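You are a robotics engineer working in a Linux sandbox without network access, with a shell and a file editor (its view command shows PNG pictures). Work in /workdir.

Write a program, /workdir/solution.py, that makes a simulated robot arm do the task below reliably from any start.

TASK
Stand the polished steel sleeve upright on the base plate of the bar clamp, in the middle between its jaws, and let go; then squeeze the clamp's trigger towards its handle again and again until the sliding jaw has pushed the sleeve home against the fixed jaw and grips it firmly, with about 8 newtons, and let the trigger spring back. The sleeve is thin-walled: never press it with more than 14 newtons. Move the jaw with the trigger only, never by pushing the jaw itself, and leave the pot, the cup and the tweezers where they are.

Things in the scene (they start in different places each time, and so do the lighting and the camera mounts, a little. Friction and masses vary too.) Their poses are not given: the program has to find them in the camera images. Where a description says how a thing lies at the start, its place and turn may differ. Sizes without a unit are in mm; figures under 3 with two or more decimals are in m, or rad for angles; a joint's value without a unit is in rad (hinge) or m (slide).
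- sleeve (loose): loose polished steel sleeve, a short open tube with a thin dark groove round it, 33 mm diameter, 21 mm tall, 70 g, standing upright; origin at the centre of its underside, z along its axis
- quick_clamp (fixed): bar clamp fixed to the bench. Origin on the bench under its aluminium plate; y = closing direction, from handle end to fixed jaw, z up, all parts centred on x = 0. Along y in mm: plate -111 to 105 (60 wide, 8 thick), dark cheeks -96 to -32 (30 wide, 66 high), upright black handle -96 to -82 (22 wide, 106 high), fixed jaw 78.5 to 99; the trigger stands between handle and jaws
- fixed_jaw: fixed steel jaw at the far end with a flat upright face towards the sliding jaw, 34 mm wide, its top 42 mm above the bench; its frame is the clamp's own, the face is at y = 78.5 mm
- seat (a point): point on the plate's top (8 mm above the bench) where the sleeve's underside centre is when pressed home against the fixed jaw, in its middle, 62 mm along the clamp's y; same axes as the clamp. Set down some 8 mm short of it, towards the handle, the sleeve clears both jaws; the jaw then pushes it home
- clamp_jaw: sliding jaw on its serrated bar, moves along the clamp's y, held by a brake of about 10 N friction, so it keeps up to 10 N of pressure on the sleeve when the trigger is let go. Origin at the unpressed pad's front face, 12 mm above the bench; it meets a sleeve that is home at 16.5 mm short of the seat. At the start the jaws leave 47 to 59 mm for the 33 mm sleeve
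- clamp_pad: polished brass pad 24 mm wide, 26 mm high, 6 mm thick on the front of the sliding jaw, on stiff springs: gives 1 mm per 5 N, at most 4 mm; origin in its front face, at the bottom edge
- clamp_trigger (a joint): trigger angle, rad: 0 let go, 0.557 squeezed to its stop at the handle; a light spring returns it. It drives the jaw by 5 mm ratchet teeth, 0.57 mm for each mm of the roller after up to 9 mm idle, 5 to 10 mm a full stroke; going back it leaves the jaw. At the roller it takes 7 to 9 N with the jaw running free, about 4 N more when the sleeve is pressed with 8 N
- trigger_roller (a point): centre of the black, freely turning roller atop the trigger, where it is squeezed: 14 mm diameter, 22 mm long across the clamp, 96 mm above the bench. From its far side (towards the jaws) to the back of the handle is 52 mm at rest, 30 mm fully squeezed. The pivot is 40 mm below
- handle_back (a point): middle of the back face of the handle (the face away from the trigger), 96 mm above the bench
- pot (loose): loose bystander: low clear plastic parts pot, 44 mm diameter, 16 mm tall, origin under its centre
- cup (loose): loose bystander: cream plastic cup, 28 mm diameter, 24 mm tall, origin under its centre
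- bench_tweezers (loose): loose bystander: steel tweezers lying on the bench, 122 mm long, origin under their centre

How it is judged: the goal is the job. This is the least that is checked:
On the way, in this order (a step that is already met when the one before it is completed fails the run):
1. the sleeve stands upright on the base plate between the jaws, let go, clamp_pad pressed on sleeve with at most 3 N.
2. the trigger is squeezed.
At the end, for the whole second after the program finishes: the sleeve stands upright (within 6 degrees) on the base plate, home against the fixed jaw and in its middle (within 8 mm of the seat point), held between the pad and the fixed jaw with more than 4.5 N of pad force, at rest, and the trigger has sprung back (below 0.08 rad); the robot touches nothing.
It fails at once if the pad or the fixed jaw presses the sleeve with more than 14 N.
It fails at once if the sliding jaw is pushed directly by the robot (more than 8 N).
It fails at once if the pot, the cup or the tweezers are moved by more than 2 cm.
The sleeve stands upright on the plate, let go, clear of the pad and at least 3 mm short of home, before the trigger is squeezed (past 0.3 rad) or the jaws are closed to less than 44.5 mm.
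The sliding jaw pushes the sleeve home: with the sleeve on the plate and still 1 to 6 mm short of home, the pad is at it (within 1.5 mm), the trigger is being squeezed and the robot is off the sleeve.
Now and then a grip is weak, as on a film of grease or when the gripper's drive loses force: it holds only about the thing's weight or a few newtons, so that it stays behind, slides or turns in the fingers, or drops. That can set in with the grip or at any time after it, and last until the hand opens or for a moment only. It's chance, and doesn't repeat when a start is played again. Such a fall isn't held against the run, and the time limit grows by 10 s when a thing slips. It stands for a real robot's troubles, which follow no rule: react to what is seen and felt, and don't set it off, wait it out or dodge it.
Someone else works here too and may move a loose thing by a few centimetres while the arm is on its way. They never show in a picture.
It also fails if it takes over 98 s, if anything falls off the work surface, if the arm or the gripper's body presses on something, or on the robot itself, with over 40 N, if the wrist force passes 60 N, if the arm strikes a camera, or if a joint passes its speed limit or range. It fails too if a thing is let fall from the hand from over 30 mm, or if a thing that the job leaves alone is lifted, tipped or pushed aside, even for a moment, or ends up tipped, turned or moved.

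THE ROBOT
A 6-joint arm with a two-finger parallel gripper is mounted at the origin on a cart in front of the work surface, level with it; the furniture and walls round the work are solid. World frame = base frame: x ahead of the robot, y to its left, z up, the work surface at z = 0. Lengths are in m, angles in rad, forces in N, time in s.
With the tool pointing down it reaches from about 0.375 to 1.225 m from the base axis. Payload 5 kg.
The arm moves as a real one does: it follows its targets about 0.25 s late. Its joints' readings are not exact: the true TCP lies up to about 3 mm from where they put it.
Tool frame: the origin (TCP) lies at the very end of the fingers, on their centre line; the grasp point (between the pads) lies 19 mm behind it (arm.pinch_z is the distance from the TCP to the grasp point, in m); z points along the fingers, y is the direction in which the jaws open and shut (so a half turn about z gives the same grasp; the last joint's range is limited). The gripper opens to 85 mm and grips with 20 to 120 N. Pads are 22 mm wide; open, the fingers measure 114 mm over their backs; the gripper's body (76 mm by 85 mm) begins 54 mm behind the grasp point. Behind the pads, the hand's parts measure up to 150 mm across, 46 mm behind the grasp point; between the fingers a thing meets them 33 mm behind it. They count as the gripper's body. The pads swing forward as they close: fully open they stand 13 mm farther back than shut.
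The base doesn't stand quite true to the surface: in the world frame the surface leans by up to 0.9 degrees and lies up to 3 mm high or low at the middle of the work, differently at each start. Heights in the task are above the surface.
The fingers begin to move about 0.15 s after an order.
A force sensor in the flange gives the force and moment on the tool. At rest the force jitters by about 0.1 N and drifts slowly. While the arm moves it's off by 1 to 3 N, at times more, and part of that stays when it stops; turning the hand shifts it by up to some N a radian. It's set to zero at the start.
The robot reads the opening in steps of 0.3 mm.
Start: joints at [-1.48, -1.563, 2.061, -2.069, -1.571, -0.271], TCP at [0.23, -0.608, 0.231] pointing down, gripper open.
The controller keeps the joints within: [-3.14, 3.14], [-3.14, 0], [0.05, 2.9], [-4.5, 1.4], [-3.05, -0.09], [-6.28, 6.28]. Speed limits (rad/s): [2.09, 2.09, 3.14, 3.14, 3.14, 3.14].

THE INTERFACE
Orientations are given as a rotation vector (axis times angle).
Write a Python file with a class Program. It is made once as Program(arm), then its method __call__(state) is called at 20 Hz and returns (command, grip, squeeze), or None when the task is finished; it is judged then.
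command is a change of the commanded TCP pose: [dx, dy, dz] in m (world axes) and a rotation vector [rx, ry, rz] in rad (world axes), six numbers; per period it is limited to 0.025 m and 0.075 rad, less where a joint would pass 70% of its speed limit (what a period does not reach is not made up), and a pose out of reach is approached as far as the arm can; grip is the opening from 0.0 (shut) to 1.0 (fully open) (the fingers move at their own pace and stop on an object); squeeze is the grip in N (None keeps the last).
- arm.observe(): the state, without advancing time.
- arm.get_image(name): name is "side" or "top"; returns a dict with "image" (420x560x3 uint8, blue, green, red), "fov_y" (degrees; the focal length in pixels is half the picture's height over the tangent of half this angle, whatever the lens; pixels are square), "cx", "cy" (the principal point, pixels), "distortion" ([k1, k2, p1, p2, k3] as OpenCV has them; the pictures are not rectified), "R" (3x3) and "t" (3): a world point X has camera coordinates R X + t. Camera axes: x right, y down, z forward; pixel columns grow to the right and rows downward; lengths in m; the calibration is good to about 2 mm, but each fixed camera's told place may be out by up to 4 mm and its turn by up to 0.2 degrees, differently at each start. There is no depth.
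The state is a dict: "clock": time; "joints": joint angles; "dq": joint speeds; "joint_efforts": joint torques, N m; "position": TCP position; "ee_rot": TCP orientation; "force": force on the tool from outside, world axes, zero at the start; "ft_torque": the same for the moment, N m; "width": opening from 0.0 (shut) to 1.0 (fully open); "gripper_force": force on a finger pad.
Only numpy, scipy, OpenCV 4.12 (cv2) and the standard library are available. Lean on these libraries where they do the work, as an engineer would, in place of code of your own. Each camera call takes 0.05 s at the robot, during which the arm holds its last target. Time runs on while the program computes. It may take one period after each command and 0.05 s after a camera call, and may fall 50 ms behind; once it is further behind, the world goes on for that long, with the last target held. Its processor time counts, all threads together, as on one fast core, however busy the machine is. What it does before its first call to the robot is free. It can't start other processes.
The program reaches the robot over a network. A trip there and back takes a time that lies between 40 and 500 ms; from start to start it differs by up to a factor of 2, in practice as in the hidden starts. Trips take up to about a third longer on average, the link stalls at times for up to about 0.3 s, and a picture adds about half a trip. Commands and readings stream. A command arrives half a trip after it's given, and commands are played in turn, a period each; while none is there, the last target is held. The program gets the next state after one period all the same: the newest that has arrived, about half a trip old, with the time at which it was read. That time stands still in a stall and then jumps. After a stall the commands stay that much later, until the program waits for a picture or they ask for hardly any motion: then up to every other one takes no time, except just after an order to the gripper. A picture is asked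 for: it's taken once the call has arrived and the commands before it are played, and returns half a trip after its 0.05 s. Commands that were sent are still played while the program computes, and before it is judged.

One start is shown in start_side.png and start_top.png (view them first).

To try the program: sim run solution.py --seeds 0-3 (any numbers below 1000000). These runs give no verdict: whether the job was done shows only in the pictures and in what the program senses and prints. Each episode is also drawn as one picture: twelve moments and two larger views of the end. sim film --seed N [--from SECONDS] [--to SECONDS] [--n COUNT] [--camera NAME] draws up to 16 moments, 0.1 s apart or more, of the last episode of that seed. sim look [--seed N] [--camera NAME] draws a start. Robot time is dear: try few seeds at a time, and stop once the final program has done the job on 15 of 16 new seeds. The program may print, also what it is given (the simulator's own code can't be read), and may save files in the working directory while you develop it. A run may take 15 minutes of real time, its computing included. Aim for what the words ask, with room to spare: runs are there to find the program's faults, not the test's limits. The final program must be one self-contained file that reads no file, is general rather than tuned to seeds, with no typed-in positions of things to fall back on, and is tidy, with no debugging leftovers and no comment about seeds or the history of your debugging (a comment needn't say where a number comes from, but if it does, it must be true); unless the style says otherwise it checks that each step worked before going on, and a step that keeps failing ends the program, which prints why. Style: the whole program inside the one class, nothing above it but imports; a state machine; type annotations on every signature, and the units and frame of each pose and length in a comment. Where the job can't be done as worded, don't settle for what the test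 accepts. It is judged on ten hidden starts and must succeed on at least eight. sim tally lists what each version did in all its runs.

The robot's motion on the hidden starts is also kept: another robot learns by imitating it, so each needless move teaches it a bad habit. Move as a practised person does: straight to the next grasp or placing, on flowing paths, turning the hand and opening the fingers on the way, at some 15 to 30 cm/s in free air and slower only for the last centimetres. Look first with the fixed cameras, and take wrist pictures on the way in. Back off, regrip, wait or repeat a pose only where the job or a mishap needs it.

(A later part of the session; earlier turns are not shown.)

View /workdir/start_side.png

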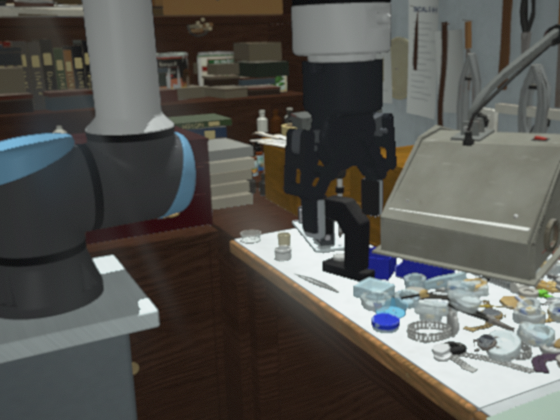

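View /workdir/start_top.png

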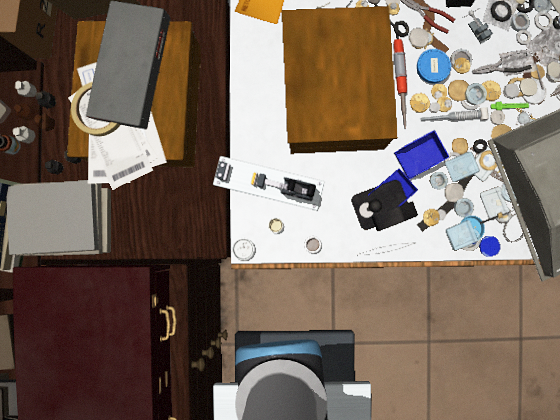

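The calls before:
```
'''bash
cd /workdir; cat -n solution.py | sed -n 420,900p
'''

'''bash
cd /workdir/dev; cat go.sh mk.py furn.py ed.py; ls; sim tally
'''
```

```text
   420	        return self._placed(self.clamp, np.array([[x, y, 0.0]]))[0, :2]
   421	
   422	    def _to_clamp(self, points: np.ndarray) -> np.ndarray:
   423	        """Points (..., 2) of the bench frame in the clamp frame, m."""
   424	        cos, sin = np.cos(self.clamp[2]), np.sin(self.clamp[2])
   425	        return (points - self.clamp[:2]) @ np.array([[cos, -sin], [sin, cos]])
   426	
   427	    @staticmethod
   428	    def _placed(frames: np.ndarray, points: np.ndarray) -> np.ndarray:
   429	        """Points (n, 3), m, of each frame (..., [x, y, yaw]) in the bench frame: (..., n, 3)."""
   430	        x, y, yaw = (frames[..., i, None] for i in range(3))
   431	        px, py, pz = points.T
   432	        return np.stack(np.broadcast_arrays(x + px * np.cos(yaw) - py * np.sin(yaw),
   433	                                            y + px * np.sin(yaw) + py * np.cos(yaw), pz), axis=-1)
   434	
   435	    @staticmethod
   436	    def _across(yaw: float) -> np.ndarray:
   437	        """Unit vector across the finger pads, bench frame."""
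   438	        return np.array([-np.sin(yaw), np.cos(yaw)])
   439	
   440	    @staticmethod
   441	    def _nearest_yaw(yaw: float, near: float) -> float:
   442	        """The yaw, give or take half turns, that lies nearest to `near`."""
   443	        return near + (yaw - near + np.pi / 2) % np.pi - np.pi / 2
   444	
   445	    def _on_plate(self, point: np.ndarray) -> bool:
   446	        """Whether a point (m, bench frame) is over the clamp's plate."""
   447	        x, y = self._to_clamp(point)
   448	        return abs(x) < 0.03 and -0.111 < y < 0.105
   449	
   450	    def _stands_ready(self) -> bool:
   451	        """Whether the sleeve stands in line with the jaws, clear of the pad and short of home."""
   452	        x, y = self._to_clamp(self.sleeve)
   453	        return abs(x) < 0.005 and self.pad_y + self.SLEEVE_RADIUS + 0.002 < y < self.SEAT_Y - 0.004
   454	
   455	    # ------------------------------------------------------------------ motion
   456	
   457	    def _wait(self, reading: Callable[[], float], timeout: float, above: float = 0.0) -> Steps:
   458	        """Hold the pose until the reading is true (or above a level); returns whether it came to that."""
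   459	        deadline = self.state["clock"] + timeout
   460	        yield
   461	        while not reading() > above and self.state["clock"] < deadline:
   462	            yield
   463	        return reading() > above
   464	
   465	    def _arrive(self, within: float) -> Steps:
   466	        """Hold the pose until the arm is reported `within` (m) of it."""
   467	        deadline = self.state["clock"] + 1.5
   468	        while np.linalg.norm(self._tcp() - self.pose[:3]) > within and self.state["clock"] < deadline:
   469	            yield
   470	
   471	    def _let_go(self, opening: float) -> Steps:
   472	        """Open to `opening` (m); returns whether the fingers have left the sleeve."""
   473	        self.opening = opening
   474	        return (yield from self._wait(self._width, 2.0, above=self.TOUCH_OPENING + 0.003))
   475	
   476	    def _follow(self, poses: np.ndarray) -> Steps:
   477	        for self.pose in poses:
   478	            yield
   479	
   480	    def _descend(self, poses: np.ndarray) -> Steps:
   481	        """Follow poses, but back up and return False if something pushes the hand up."""
   482	        recent = [self.state["force"][2]]
   483	        for self.pose in poses:
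   484	            yield
   485	            if self.state["force"][2] > np.median(recent[-10:]) + 8.0:
   486	                self.pose[2] = min(self._tcp()[2] + 0.003, self.pose[2] + 0.02)
   487	                yield
   488	                return False
   489	            recent.append(self.state["force"][2])
   490	        return True
   491	
   492	    def _command_span(self, span: float) -> None:
   493	        """Set the roller's finger to `span` (m) and move the hand so that the other stays behind the handle."""
   494	        behind = 0.006 if self.touch_span is None else self.HANDLE_GAP + self.REST_SPAN - self.touch_span
   495	        self.spans = [*self.spans[-2:], span]
   496	        self.opening = max(self.spans) + behind             # closing waits for the slower arm
   497	        self.pose[:2] = self._from_clamp(0.0, self.HANDLE_BACK_Y + (span - behind) / 2)
   498	        # The pads swing down as they close; rising keeps the fingertip off the lever under the roller.
   499	        self.pose[2] = self.TRIGGER_Z + 0.18 * max(0.0, self.REST_SPAN - span)
   500	
   501	    def _rounded(self, corners: Sequence[np.ndarray], reach: float | Sequence[float]) -> np.ndarray:
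   502	        """Dense poses along straight legs, each inner corner rounded off from `reach` (m) before it."""
   503	        corners = np.array(corners)
   504	        u = np.linspace(0.0, 1.0, 40, endpoint=False)[:, None]
   505	        pieces, start = [], corners[0]
   506	        for i, radius in enumerate(np.broadcast_to(reach, len(corners) - 2), start=1):
   507	            corner = corners[i]
   508	            enter, leave = (corner + leg * min(0.5, radius / (np.linalg.norm(leg[:3]) + 1e-9))
   509	                            for leg in (corners[i - 1] - corner, corners[i + 1] - corner))
   510	            pieces += [start + u * (enter - start), (1 - u) ** 2 * enter + 2 * u * (1 - u) * corner + u ** 2 * leave]
   511	            start = leave
   512	        return np.vstack([*pieces, start + u * (corners[-1] - start), corners[-1]])
   513	
   514	    def _timed(self, path: np.ndarray, slow_for: float = 0.0, slow: float = 0.0) -> np.ndarray:
   515	        """One pose a period along a path, from rest to rest, at `slow` m/s for the last `slow_for` m."""
   516	        scale = np.array([1.0, 1.0, 1.0, self.TURN_LENGTH])
   517	        run = np.r_[0.0, np.cumsum(np.linalg.norm(np.diff(path, axis=0) * scale, axis=1))]
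   518	        if run[-1] < 0.002:
   519	            return path[-1:].copy()
   520	        s, ds = np.linspace(0.0, run[-1], int(run[-1] / 0.001) + 3, retstep=True)
   521	        points = np.stack([np.interp(s, run, column) for column in path.T], axis=1)
   522	        bend = np.linalg.norm(ndimage.gaussian_filter1d(np.gradient(points[:, :3], ds, axis=0), 3.0, axis=0,
   523	                                                        order=1, mode="nearest"), axis=1) / ds
   524	        square = np.minimum(self.CRUISE ** 2, self.ACCELERATION / (bend + 1e-9))    # speed limit squared
   525	        square[s > s[-1] - slow_for] = slow ** 2
   526	        square[[0, -1]] = 0.0
   527	        ramp = 2.0 * self.ACCELERATION * s
   528	        square = np.minimum(np.minimum.accumulate(square - ramp) + ramp,
   529	                            np.minimum.accumulate((square + ramp)[::-1])[::-1] - ramp)
   530	        speed = np.sqrt(np.maximum(square, 0.0))
   531	        times = np.r_[0.0, np.cumsum(2.0 * ds / (speed[1:] + speed[:-1]))]
   532	        ticks = np.linspace(0.0, times[-1], int(np.ceil(times[-1] / self.PERIOD)) + 1)[1:]
   533	        return np.stack([np.interp(ticks, times, column) for column in points.T], axis=1)
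   534	
   535	    # ------------------------------------------------------------------ planning
   536	
   537	    def _gate(self) -> np.ndarray:
   538	        """(x, y), m, bench frame, where the way in passes the base most closely, keeping off the crowded bench."""
   539	        angle = np.arctan2(self.home[1], self.home[0]) + np.arccos(self.INNER_RADIUS / np.hypot(*self.home[:2]))
   540	        return self.INNER_RADIUS * np.array([np.cos(angle), np.sin(angle)])
   541	
   542	    def _viewpoint(self, margin: float, z: float) -> np.ndarray:
   543	        """The last pose on the way in, at height z (m), that leaves `margin` (m) round the sleeve's centre in view."""
   544	        gate = self._gate()
   545	        for point in np.vstack([np.linspace(self.sleeve, gate, 50), np.linspace(gate, self.home[:2], 100)]):
   546	            pose = np.r_[point, z, self._nearest_yaw(self.grasp_pose[3], self.pose[3])]
   547	            if self._view_margin(self.sleeve, pose) > margin:
   548	                break
   549	        return pose
   550	
   551	    def _view_margin(self, points: np.ndarray, pose: np.ndarray) -> np.ndarray:
   552	        """How far (m) points (..., 2) on the bench lie outside what the arm at `pose` hides from the camera."""
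   553	        base = np.arctan2(pose[1], pose[0]) - np.arcsin(0.174 / np.hypot(*pose[:2]))    # first joint's angle
   554	        ahead, left = np.array([np.cos(base), np.sin(base), 0.0]), np.r_[self._across(base), 0.0]
   555	        cap = pose[:3] + [0.0, 0.0, self.CAP_HEIGHT - 0.02]
   556	        wrist = cap - 0.12 * ahead
   557	        hand, knuckle = pose[:3] + [0.0, 0.0, 0.06], 0.055 * np.array([np.cos(pose[3]), np.sin(pose[3]), 0.0])
   558	        eye = self._eye()
   559	        margin = np.inf
   560	        for a, b, radius in ((cap, wrist, 0.048), (wrist + 0.02 * left, wrist - 0.15 * left, 0.055),
   561	                             (cap, hand, 0.046), (hand - knuckle, hand + knuckle, 0.022)):
   562	            for centre in np.linspace(a, b, 6):
   563	                zoom = eye[2] / (eye[2] - centre[2])
   564	                outline = eye[:2] + zoom * (centre - eye)[:2]
   565	                margin = np.minimum(margin, np.linalg.norm(points - outline, axis=-1) - zoom * radius)
   566	        return margin
   567	
   568	    def _clearance(self, poses: np.ndarray, holding: bool) -> np.ndarray:
   569	        """Sideways distance (m) from the hand at each pose (n, 4) to the parts of the clamp at its height."""
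   570	        finger = (self.TOUCH_OPENING if holding else self.GRASP_OPENING) / 2 + 0.015
   571	        # Hand: (lowest height above the TCP, half length along the closing direction, half thickness)
   572	        layers = [(0.005, finger, 0.011), (0.038, finger + 0.016, 0.019), (0.055, 0.075, 0.019), (0.073, 0.043, 0.038)]
   573	        if holding:
   574	            layers.append((-self.GRASP_Z, self.SLEEVE_RADIUS, self.SLEEVE_RADIUS))
   575	        # Clamp: (half width, from y, to y, top), clamp frame
   576	        parts = [(0.015, -0.096, -0.032, 0.066), (0.012, -0.096, -0.044, 0.106),
   577	                 (0.013, -0.032, self.pad_y, 0.040), (0.017, self.JAW_FACE_Y, 0.099, 0.042)]
   578	        clearance = np.full(len(poses), 1.0)
   579	        for bottom, length, thickness in layers:
   580	            outline = self._grid(np.linspace(-length, length, 11), [-thickness, 0.0, thickness], 0.0)
   581	            x, y = np.moveaxis(self._to_clamp(self._placed(poses[:, [0, 1, 3]], outline)[..., :2]), -1, 0)
   582	            for half, y0, y1, top in parts:
   583	                dx, dy = abs(x) - half, np.maximum(y0 - y, y - y1)
   584	                gap = np.hypot(np.maximum(dx, 0.0), np.maximum(dy, 0.0)) + np.minimum(np.maximum(dx, dy), 0.0)
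   585	                level = poses[:, 2] + bottom < top + 0.008
   586	                clearance[level] = np.minimum(clearance, gap.min(axis=1))[level]
   587	        return clearance
   588	
   589	    def _first_clear(self, paths: list[np.ndarray], holding: bool) -> np.ndarray:
   590	        """Poses along the first path that stays in reach and clears the clamp (as well as its ends allow),
   591	        or else along the last one."""
   592	        keep = np.exp(-self.PERIOD / self.ARM_LAG)
   593	        for path in paths:
   594	            poses = self._timed(path, slow_for=0.018, slow=0.06)
   595	            held = np.vstack([poses, np.tile(path[-1], (10, 1))])
   596	            followed = path[0] + signal.lfilter([1.0 - keep], [1.0, -keep], held - path[0], axis=0)
   597	            clearance = self._clearance(followed, holding)
   598	            radius = np.linalg.norm(path[:, :2], axis=1)
   599	            if (clearance.min() >= min(0.008, clearance[0] - 0.002, clearance[-1] - 0.0025)
   600	                    and radius.min() >= min(self.INNER_RADIUS, radius[0]) - 0.012):
   601	                break
   602	        return poses
   603	
   604	    def _plan_grasp(self, image: np.ndarray) -> np.ndarray:
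   605	        """The grasp pose that keeps clear of everything in a top picture and needs the least turning."""
   606	        step, reach = 0.002, 0.11
   607	        axis = np.arange(-reach, reach, step)
   608	        ground = self._grid(self.sleeve[0] + axis, self.sleeve[1] + axis, 0.015).reshape(len(axis), -1, 3)
   609	        hidden = self._view_margin(ground[..., :2], np.r_[self._tcp(), self.pose[3]]) < 0.008
   610	        view = np.where(hidden[..., None], self._rectify(self.bare_image, ground), self._rectify(image, ground))
   611	        blue, green, red = cv2.split(view)
   612	        grey = view.mean(axis=2)
   613	        others = np.linalg.norm(ground[..., :2] - self.sleeve, axis=-1) > 0.024
   614	        lines = others & (cv2.morphologyEx(np.log(grey + 10.0), cv2.MORPH_BLACKHAT, np.ones((4, 4))) > 0.06)
   615	        cream = others & (green - blue > 0.1 * red) & (red - green < 0.12 * red)
   616	        low = 0.3 * cv2.dilate(lines.astype(np.float32), np.ones((3, 3)))
   617	        for marks, radius, fill, share in ((cream, 0.014, True, 0.5), (lines, 0.022, False, 0.3)):    # cup, pot
   618	            shape = np.zeros((27, 27), np.float32)
   619	            cv2.circle(shape, (13, 13), round(radius / step) - fill, 1.0, -1 if fill else 2)
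   620	            match = cv2.filter2D((marks & (grey > 70)).astype(np.float32), -1, shape / shape.sum())
   621	            _, best, _, centre = cv2.minMaxLoc(match)
   622	            if best > share:
   623	                cv2.circle(low, centre, round((radius + 0.005) / step), 20.0, -1)
   624	        tall = ((grey < 70) | (red > 2.5 * blue + 20)).astype(np.float32)      # dark or wooden furniture
   625	
   626	        turns = np.radians(np.arange(-90, 90, 5))
   627	        near_plate = np.all(abs(self._to_clamp(self.sleeve) - [0.0, -0.003]) < [0.044, 0.122])
   628	        z = self.GRASP_Z + (self.PLATE_TOP if self._on_plate(self.sleeve) else 0.005 * near_plate)
   629	        poses = np.array([[*self.sleeve, z, self.clamp[2] + turn] for turn in turns])
   630	        cost = 0.1 * turns ** 2 + 1000.0 * np.maximum(0.0, 0.010 - self._clearance(poses, holding=False))
   631	        for hazard, length, thickness in ((low, self.GRASP_OPENING / 2 + 0.016, 0.012), (3.0 * tall, 0.08, 0.022)):
   632	            footprint = self._grid(np.linspace(-length, length, 31), np.linspace(-thickness, thickness, 9), 0.0)
   633	            cells = (self._placed(poses[:, [0, 1, 3]], footprint)[..., :2] - self.sleeve + reach) / step
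   634	            cost += ndimage.map_coordinates(hazard, np.moveaxis(cells, -1, 0), order=1).mean(axis=1)
   635	        if z == self.GRASP_Z:
   636	            tips = self._placed(poses[:, [0, 1, 3]], self._grid([-0.044, 0.044], [-0.013, 0.013], 0.0))
   637	            cost += [any(self._on_plate(tip[:2]) for tip in corners) for corners in tips]
   638	        pose = poses[np.argmin(cost)]
   639	        pose[3] = self._nearest_yaw(pose[3], self.pose[3])
   640	        return pose
   641	
   642	    # ------------------------------------------------------------------ vision (top camera)
   643	
   644	    def _take_picture(self) -> None:
   645	        self.camera = self.arm.get_image("top")
   646	        self.state = self.arm.observe()
   647	        focal = self.camera["image"].shape[0] / 2 / np.tan(np.radians(self.camera["fov_y"]) / 2)   # pixels
   648	        self.camera["K"] = np.array([[focal, 0.0, self.camera["cx"]], [0.0, focal, self.camera["cy"]], [0.0, 0.0, 1.0]])
   649	
   650	    def _eye(self) -> np.ndarray:
   651	        """The camera's position, m, bench frame."""
   652	        return -self.camera["R"].T @ self.camera["t"]
   653	
   654	    def _pixels(self, points: np.ndarray) -> np.ndarray:
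   655	        """(column, row) of points (..., 3), m, bench frame. Written out, as cv2.projectPoints is slow on grids."""
   656	        local = points @ self.camera["R"].T + self.camera["t"]
   657	        x, y = local[..., 0] / local[..., 2], local[..., 1] / local[..., 2]
   658	        k1, k2, p1, p2, k3 = self.camera["distortion"]
   659	        r2 = x * x + y * y
   660	        radial = 1.0 + r2 * (k1 + r2 * (k2 + r2 * k3))
   661	        bent = np.stack([x * radial + 2 * p1 * x * y + p2 * (r2 + 2 * x * x),
   662	                         y * radial + 2 * p2 * x * y + p1 * (r2 + 2 * y * y)], axis=-1)
   663	        return bent * self.camera["K"][0, 0] + self.camera["K"][:2, 2]
   664	
   665	    def _point(self, pixel: np.ndarray, z: float) -> np.ndarray:
   666	        """(x, y), m, bench frame, of what a pixel shows at height z."""
   667	        ray = cv2.undistortPoints(pixel.reshape(1, 1, 2), self.camera["K"], self.camera["distortion"])[0, 0]
   668	        direction, eye = self.camera["R"].T @ np.r_[ray, 1.0], self._eye()
   669	        return (eye + direction * (z - eye[2]) / direction[2])[:2]
   670	
   671	    def _rectify(self, image: np.ndarray, points: np.ndarray) -> np.ndarray:
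   672	        """The image's values at points (rows, columns, 3), m, bench frame."""
   673	        return cv2.remap(image.astype(np.float32, copy=False), self._pixels(points).astype(np.float32), None,
   674	                         cv2.INTER_LINEAR, borderMode=cv2.BORDER_REPLICATE)
   675	
   676	    @staticmethod
   677	    def _grid(xs: Sequence[float], ys: Sequence[float], z: float) -> np.ndarray:
   678	        """All points (n, 3) with these x and y at height z."""
   679	        return np.stack(np.meshgrid(xs, ys, [z], indexing="ij"), axis=-1).reshape(-1, 3)
   680	
   681	    def _fit_circle(self, image: np.ndarray, centre: np.ndarray, z: float, radius: float,
   682	                    search: float) -> tuple[np.ndarray, float]:
   683	        """Centre (m, bench frame) of the circle at height z across which the image rises outwards, looked
   684	        for within `search` (m) of a guess, and the share of its outline that fits."""
   685	        angles = np.linspace(0.0, 2 * np.pi, 48, endpoint=False)
   686	        spokes = np.c_[np.cos(angles), np.sin(angles)]
   687	        design = np.c_[spokes, np.ones(len(angles))]
   688	        found = radius
   689	        for window in (search, 0.003):
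   690	            radii = found + np.arange(-window, window, 0.0002)
   691	            points = np.dstack([centre + spokes[:, None] * radii[:, None], np.full((len(angles), len(radii)), z)])
   692	            slope = ndimage.gaussian_filter1d(self._rectify(image, points), 4.0, axis=1, order=1, mode="nearest")
   693	            edge = radii[np.argmax(slope, axis=1)]
   694	            fit = optimize.least_squares(self._misfit, [0.0, 0.0, found], loss="soft_l1", f_scale=0.0004,
   695	                                         x_scale=0.001, args=(design, edge))
   696	            centre, found = centre + fit.x[:2], fit.x[2]
   697	        return centre, float(np.mean(abs(fit.fun) < 0.0012)) * (abs(found - radius) < 0.0015)
   698	
   699	    @staticmethod
   700	    def _misfit(values: np.ndarray, design: np.ndarray, measured: np.ndarray) -> np.ndarray:
   701	        return design @ values - measured
   702	
   703	    def _calibrate(self) -> None:
   704	        """Measure the shift between the camera's and the arm's idea of the world on the blue wrist cap."""
   705	        blue, _, red = cv2.split(self.camera["image"].astype(np.float32))
   706	        tcp = self._tcp()
   707	        base = self.state["joints"][0]
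   708	        expected = tcp[:2] - self.CAP_SETBACK * np.array([np.cos(base), np.sin(base)])     # bench frame
   709	        centre, share = self._fit_circle((red - blue) / (red + blue + 150.0), expected,
   710	                                         tcp[2] + self.CAP_HEIGHT, self.CAP_RADIUS, 0.014)
   711	        if share > 0.6:
   712	            change = np.r_[centre - expected, 0.0, 0.0]
   713	            self.shift = self.shift + change
   714	            self.pose = self.pose + change
   715	
   716	    def _find_sleeve(self, around: np.ndarray, reach: float) -> Optional[np.ndarray]:
   717	        """Centre (m, bench frame) of the bright rim round a darker, brownish bore, within `reach` (m) of a point."""
   718	        step = 0.0015
   719	        axis = np.arange(-reach - 0.015, reach + 0.015, step)
   720	        ground = self._grid(around[0] + axis, around[1] + axis, self.SLEEVE_HEIGHT).reshape(len(axis), -1, 3)
   721	        view = self._rectify(self.camera["image"], ground)
   722	        blue, _, red = cv2.split(view)
   723	        angles = np.linspace(0.0, 2 * np.pi, 16, endpoint=False)
   724	        spokes = np.c_[np.cos(angles), np.sin(angles)] / step
   725	        rim, bore = (np.rint(-spokes * (self.BORE_RADIUS + offset)).astype(int) for offset in (0.0018, -0.003))
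   726	        score = np.ones_like(red)
   727	        for channel, full in ((np.log(blue + 10.0), 0.07), ((blue - red) / (blue + red + 20.0), 0.03)):
   728	            rise = [np.roll(channel, a, (0, 1)) - np.roll(channel, b, (0, 1)) for a, b in zip(rim, bore)]
   729	            score *= np.clip(np.array(rise) / full, 0.0, 1.0).mean(axis=0)
   730	        score[np.mean([np.roll(blue, a, (0, 1)) > 75.0 for a in rim], axis=0) < 0.8] = 0.0      # no bright rim
   731	        blue, green, red = cv2.split(cv2.blur(view, (9, 9)))
   732	        brown = (red - green > np.maximum(0.02 * red, 0.6 * (green - blue))) & (red - blue < 0.28 * red)
   733	        score[~brown | (green - blue < -0.01 * red)] = 0.0
   734	        score = cv2.blur(score, (2, 2))
   735	        for _ in range(4):
   736	            _, best, _, (column, row) = cv2.minMaxLoc(score)
   737	            if best < 0.45:
   738	                break
   739	            guess = ground[row, column, :2]
   740	            height = self.SLEEVE_HEIGHT + self.PLATE_TOP * self._on_plate(guess)
   741	            centre, share = self._fit_circle(self.camera["image"][..., 0], guess, height, self.BORE_RADIUS, 0.004)
   742	            if share > 0.78:
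   743	                return centre
   744	            cv2.circle(score, (column, row), 8, 0.0, -1)
   745	        return None
   746	
   747	    def _find_clamp(self) -> bool:
   748	        """Set `clamp` and `pad_y`: try the clamp's dark parts against each brass-coloured bar, then refine."""
   749	        image = self.camera["image"].astype(np.float32)
   750	        blue, green, red = cv2.split(image)
   751	        grey = image.mean(axis=2)
   752	        brass = (np.minimum(red, 1.3 * green) - blue) / (red + 40.0)
   753	        bars = cv2.morphologyEx(cv2.GaussianBlur(brass, (0, 0), 0.8), cv2.MORPH_TOPHAT, np.ones((7, 7))) > 0.2
   754	        count, labels, stats, centres = cv2.connectedComponentsWithStats(bars.astype(np.uint8))
   755	
   756	        # The whole clamp from above, clamp frame: each point lies at the height of the part it belongs to.
   757	        whole = self._grid(np.arange(-0.026, 0.027, 0.004), np.arange(-0.104, 0.101, 0.004), self.PLATE_TOP)
   758	        whole[:, 2] += 0.06 * self._box(whole, 0.019, -0.1, -0.028) + 0.034 * self._box(whole, 0.021, 0.075, 0.103)
   759	        tone = -self._box(whole, 0.015, -0.096, -0.032) - 0.6 * (self._box(whole, 0.017, 0.079, 0.099)
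   760	                                                                 + self._box(whole, 0.013, 0.002, 0.014))
   761	        log_grey = np.log(grey + 20.0)
   762	        best, guess = 0.0, np.zeros(4)
   763	        for label in range(1, count):
   764	            if not 10 <= stats[label, cv2.CC_STAT_AREA] <= 90:
   765	                continue
   766	            spread, axes = np.linalg.eigh(np.cov(np.nonzero(labels == label)[::-1]))
   767	            if not (5.0 < spread[1] < 25.0 and spread[0] < 0.3 * spread[1]):
   768	                continue
   769	            pad = self._point(centres[label], 0.038)
   770	            along = self._point(centres[label] + axes[:, 1], 0.038) - pad
   771	            yaws = np.arctan2(along[1], along[0]) + np.radians(np.r_[-15:16:3, 165:196:3])
   772	            trials = self._about_pad(pad, yaws, np.arange(0.017, 0.035, 0.003))
   773	            scores = self._correlation(log_grey, self._placed(trials[:, :3], whole), tone)
   774	            if scores.max() > best:
   775	                best, guess = scores.max(), trials[np.argmax(scores)]
   776	
   777	        # Details that shadows leave alone: the fixed jaw's bright face and screws, the cheeks, the pad.
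   778	        jaw = self._grid(np.arange(-0.015, 0.0151, 0.001), np.arange(0.0792, 0.0963, 0.001), 0.042)
   779	        screws = self._inside(0.0033 - np.hypot(abs(jaw[:, 0]) - 0.01, jaw[:, 1] - 0.0907))
   780	        cheeks = self._grid(np.arange(-0.021, 0.0211, 0.0015), np.arange(-0.092, -0.036, 0.004), 0.04)
   781	        bar = self._grid(np.arange(-0.017, 0.0171, 0.001), np.arange(-0.01, 0.0041, 0.001), 0.038)
   782	        details = [(grey, jaw, screws + self._box(jaw, 0.03, 0.07, 0.0827), 0.0),
   783	                   (np.minimum(grey, 130.0), cheeks, -self._box(cheeks, 0.0155, -0.2, 0.0), 0.0),
   784	                   (brass, bar, self._box(bar, 0.012, -0.006, 0.0), 1.0)]
   785	
   786	        def mismatch(fits: np.ndarray) -> np.ndarray:
   787	            """Minus the details' mean correlation for fits (..., [x, y, yaw, pad_y])."""
   788	            fits = np.atleast_2d(fits)
   789	            slide = fits[:, 3:] * np.c_[-np.sin(fits[:, 2]), np.cos(fits[:, 2]), np.zeros(len(fits))]
   790	            return -np.mean([self._correlation(channel, self._placed(fits[:, :3] + slides * slide, points), tones)
   791	                             for channel, points, tones, slides in details], axis=0).squeeze()
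   792	
   793	        pad = guess[:2] + (guess[3] - 0.003) * self._across(guess[2])
   794	        trials = self._about_pad(pad, guess[2] + np.array([-0.04, 0.0, 0.04]), np.arange(0.016, 0.036, 0.001))
   795	        guess = trials[np.argmin(mismatch(trials))]
   796	        simplex = np.vstack([guess, guess + np.diag([0.001, 0.001, 0.015, 0.001])])
   797	        fit = optimize.minimize(mismatch, guess, method="Nelder-Mead",
   798	                                options={"initial_simplex": simplex, "xatol": 1e-4, "fatol": 3e-4})
   799	        self.clamp, self.pad_y = fit.x[:3], float(fit.x[3])
   800	        return fit.fun < -0.7
   801	
   802	    @staticmethod
   803	    def _about_pad(pad: np.ndarray, yaws: np.ndarray, pad_ys: np.ndarray) -> np.ndarray:
   804	        """Clamp fits (n, [x, y, yaw, pad_y]) that put the middle of the brass pad at `pad` (m, bench frame)."""
   805	        yaw, pad_y = (values.ravel() for values in np.meshgrid(yaws, pad_ys))
   806	        return np.c_[pad[0] + (pad_y - 0.003) * np.sin(yaw), pad[1] - (pad_y - 0.003) * np.cos(yaw), yaw, pad_y]
   807	
   808	    def _correlation(self, image: np.ndarray, points: np.ndarray, tones: np.ndarray) -> np.ndarray:
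   809	        """Normalised correlation of the image at each row of points (rows, n, 3) with the expected tones."""
   810	        seen = self._rectify(image, points)
   811	        seen, tones = seen - seen.mean(axis=1, keepdims=True), tones - tones.mean()
   812	        return seen @ tones / (np.linalg.norm(seen, axis=1) * np.linalg.norm(tones) + 1e-9)
   813	
   814	    @staticmethod
   815	    def _inside(depth: np.ndarray) -> np.ndarray:
   816	        """1 at a depth (m) inside an outline and 0 outside, blurred as the camera blurs it."""
   817	        return 0.5 + 0.5 * np.tanh(depth / 0.0016)
   818	
   819	    def _box(self, points: np.ndarray, half_width: float, y0: float, y1: float) -> np.ndarray:
   820	        """How far points (n, 3) lie in a rectangle on the clamp's centre line, 0 to 1 (m, clamp frame)."""
   821	        x, y = points[:, 0], points[:, 1]
   822	        return self._inside(half_width - abs(x)) * self._inside(y - y0) * self._inside(y1 - y)
```

```text
cd /workdir; python3 dev/mk.py; sim run dev/logged.py --seeds $1 > o.txt; grep -v -e release -e "ID " -e drawn -e printed -e shift -e " approach" o.txt
python3 - <<'P'
import re,os
for m in re.finditer(r'seed (\d+): .*?ID (\w+)',open('o.txt').read(),re.S):
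    if os.path.exists(f'data/run_{m[2]}.pkl'): os.rename(f'data/run_{m[2]}.pkl',f'data/log_{m[1]}.pkl')
P
s=open('/workdir/solution.py').read().replace('class Program:','class Base:').replace('Program.Steps','Base.Steps')
s+='''

import pickle
class Program(Base):
    def __init__(self, arm):
        super().__init__(arm); self.log=[]; self.pics=[]; self.name=''; self.id=None
    def save(self):
        pickle.dump((self.log,self.pics),open('/workdir/data/run_%s.pkl'%self.id,'wb'))
    def _run(self):
        name="survey"
        while name!="end":
            self.name=name; t=self.state['clock']
            name=yield from self.states[name]()
            x=self._to_clamp(self.sleeve)*1000
            print('%5.1f %-10s sl(%.1f,%.1f) pad %.1f w %.1f gf %.1f z %.1f P %.1f'%(t,self.name,*x,self.pad_y*1000,self._width()*1000,self._force_on_pads(),self._tcp()[2]*1000,self.pressure), 'inhand %.1f'%(self.in_hand*1000) if self.name=='grasp' else '', 'touch %.1f run %.2f'%((self.touch_span or 0)*1000,np.median(self.running_forces or [0])) if self.name=='squeeze' else '')
            self.save()
            if self.state['clock']>55: break
    def _take_picture(self):
        super()._take_picture()
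        if self.id is None: self.id='%08x'%int(abs(self.camera['t'][0])*1e10); print('ID',self.id)
        self.pics.append((self.name,self.camera,self.state,self.shift.copy(),self.pose.copy(),self.clamp.copy()))
    def _calibrate(self):
        super()._calibrate(); print('        shift',np.round(self.shift[:2]*1000,1),'lag %.1f'%(1000*np.linalg.norm(self._tcp()-self.pose[:3])))
    def _find_sleeve(self,a,r):
        p=super()._find_sleeve(a,r)
        if self.name=='withdraw' or p is None: print('        seen',None if p is None else np.round(self._to_clamp(p)*1000,1))
        return p
    def __call__(self,st):
        r=super().__call__(st)
        self.log.append(dict(st,name=self.name,pose=self.pose.copy(),op=self.opening,span=self._span(),spc=self.spans[-1] if self.spans else 0,P=self.pressure,pad=self.pad_y))
        if r is None: self.save()
        return r
'''
open('/workdir/dev/logged.py','w').write(s)
import sys,glob; sys.path.insert(0,'/workdir')
from v import *
import solution
from scipy.signal import lfilter
np.set_printoptions(suppress=True,linewidth=200,precision=3)
B={'slab':(.527,.8,.192,.4,.16,.21),'box1':(.617,.9,-.2,.003,0,.168),'box2':(.58,.9,.185,.4,0,.17),'chest':(0,.40,.24,.6,0,.19),'rod':(.489,.511,-.164,-.142,0,.195),'head':(.455,.53,-.25,-.155,0,.135),'lamp':(.36,.7,-.7,-.45,.14,.2)}
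def cloud(w):
    k=.064+.13*w; pts=[]
    for z,L,T in((.003,w/2+.015,.011),(.035,w/2+.015,.011),(.05,w/2+.028,.017),(.065,k-.004*(w<.04),.015),(.08,k,.015),(.093,k-.005,.015)):
        pts+=[(x,y,z) for x in np.linspace(-L,L,9) for y in(-T,T)]
    pts+=[(.045*np.cos(a),.045*np.sin(a),z) for a in np.linspace(0,6.28,24) for z in np.arange(.1,.26,.02)]
    return np.array(pts)
def clr(P,s,path,w):
    path=np.array(list(path)+[path[-1]]*10); f=s+lfilter([.28],[1,-.72],path-s,axis=0)
    X=P._placed(f[:,[0,1,3]],cloud(w)).copy(); X[...,2]+=f[:,2:3]
    d={n:np.linalg.norm(np.maximum(0,np.maximum(np.array(b[::2])-X,X-np.array(b[1::2]))),axis=-1).min() for n,b in B.items()}
    n=min(d,key=d.get); return '%-5s %3.0f clamp %3.0f z%3.0f %.1fs |'%(n,d[n]*1e3,1e3*min(.099,P._clearance(f,w<.04).min()),1e3*f[:,2].max(),len(f)*.05-.5)
class Arm:
    def __init__(s,c): s.c=c; s.st=dict(clock=0,position=np.array([.23,-.608,.231]),ee_rot=np.array([2.58485716,-1.78544595,0]),force=np.zeros(3),width=1.,gripper_force=9.)
    def get_image(s,n): return dict(s.c)
    def observe(s): return s.st
def rec(P,g,stop):
    o=[]
    for _ in g:
        o.append(P.pose.copy())
        if stop(P): break
    return o
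for s in [int(a) for a in sys.argv[1:]] or range(24):
    a=Arm(load(s)['top']); P=solution.Program(a); P(a.st); out=[]
    P.pose=P.home.copy()
    for st,w,stop in((P._approach,.054,lambda P:0),(P._grasp,.054,lambda P:P.pose[2]<P.grasp_pose[2]+1e-6),(P._carry,.032,lambda P:0),(P._to_trigger,.056,lambda P:abs(P.pose[2]-P.TRIGGER_Z)<1e-6)):
        if st==P._to_trigger: P.pose=P.pose-[0,0,.006,0]
        s0=P.pose.copy(); r=rec(P,st(),stop)
        if st==P._to_trigger: out.append(clr(P,s0,r,w)); k=np.argmax([p[2] for p in r]); out.append('way %.0f'%(1e3*P._clearance((s0+lfilter([.28],[1,-.72],np.array(r)-s0,axis=0))[:-8],False).min()))
        else: out.append(clr(P,s0,r,w))
    print('%2d'%s,*out)
s=open('/workdir/solution.py').read()
def rep(a,b):
    global s
    assert s.count(a)==1,(s.count(a),a)
    s=s.replace(a,b)
def between(a,b,new):
    global s
    i=s.index(a); j=s.index(b,i); s=s[:i]+new+s[j:]
def save(): open('/workdir/solution.py','w').write(s)
a1.py
a2.py
a3.py
a4.py
a5.py
a6.py
a7.py
a8.py
cap.py
ed.py
ev.py
ex1.py
ex2.py
furn.py
fz.py
go.sh
lagfit.py
lg.py
logged.py
mk.py
off.py
pics
v.py
version 1, dev/cap.py: 3 runs, on seeds 0-2; peak wrist force 0 N, highest fall 0 mm, largest shift of a thing to be left alone 0 mm
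version 2, dev/cap.py: 24 runs, on seeds 0-23; peak wrist force 0 N, highest fall 0 mm, largest shift of a thing to be left alone 0 mm
version 3, dev/ex1.py: 1 runs, on seeds 0; peak wrist force 41 N, highest fall 0 mm, largest shift of a thing to be left alone 0 mm
version 4, dev/ex1.py: 1 runs, on seeds 0; peak wrist force 26 N, highest fall 0 mm, largest shift of a thing to be left alone 0 mm
version 5, dev/logged.py: 2 runs, on seeds 0-1; peak wrist force 27 N, highest fall 0 mm, largest shift of a thing to be left alone 0 mm
version 6, dev/logged.py: 1 runs, on seeds 0; peak wrist force 13 N, highest fall 0 mm, largest shift of a thing to be left alone 0 mm
version 7, dev/logged.py: 4 runs, on seeds 11-14; peak wrist force 13 N, highest fall 0 mm, largest shift of a thing to be left alone 0 mm
version 8, dev/logged.py: 8 runs, on seeds 2-9; peak wrist force 69 N, highest fall 0 mm, largest shift of a thing to be left alone 0 mm
version 9, dev/logged.py: 8 runs, on seeds 4-7,20-23; peak wrist force 52 N, highest fall 0 mm, largest shift of a thing to be left alone 0 mm
version 10, dev/ex2.py: 1 runs, on seeds 7; peak wrist force 7 N, highest fall 0 mm, largest shift of a thing to be left alone 0 mm
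The program as it stands hasn't run.
```

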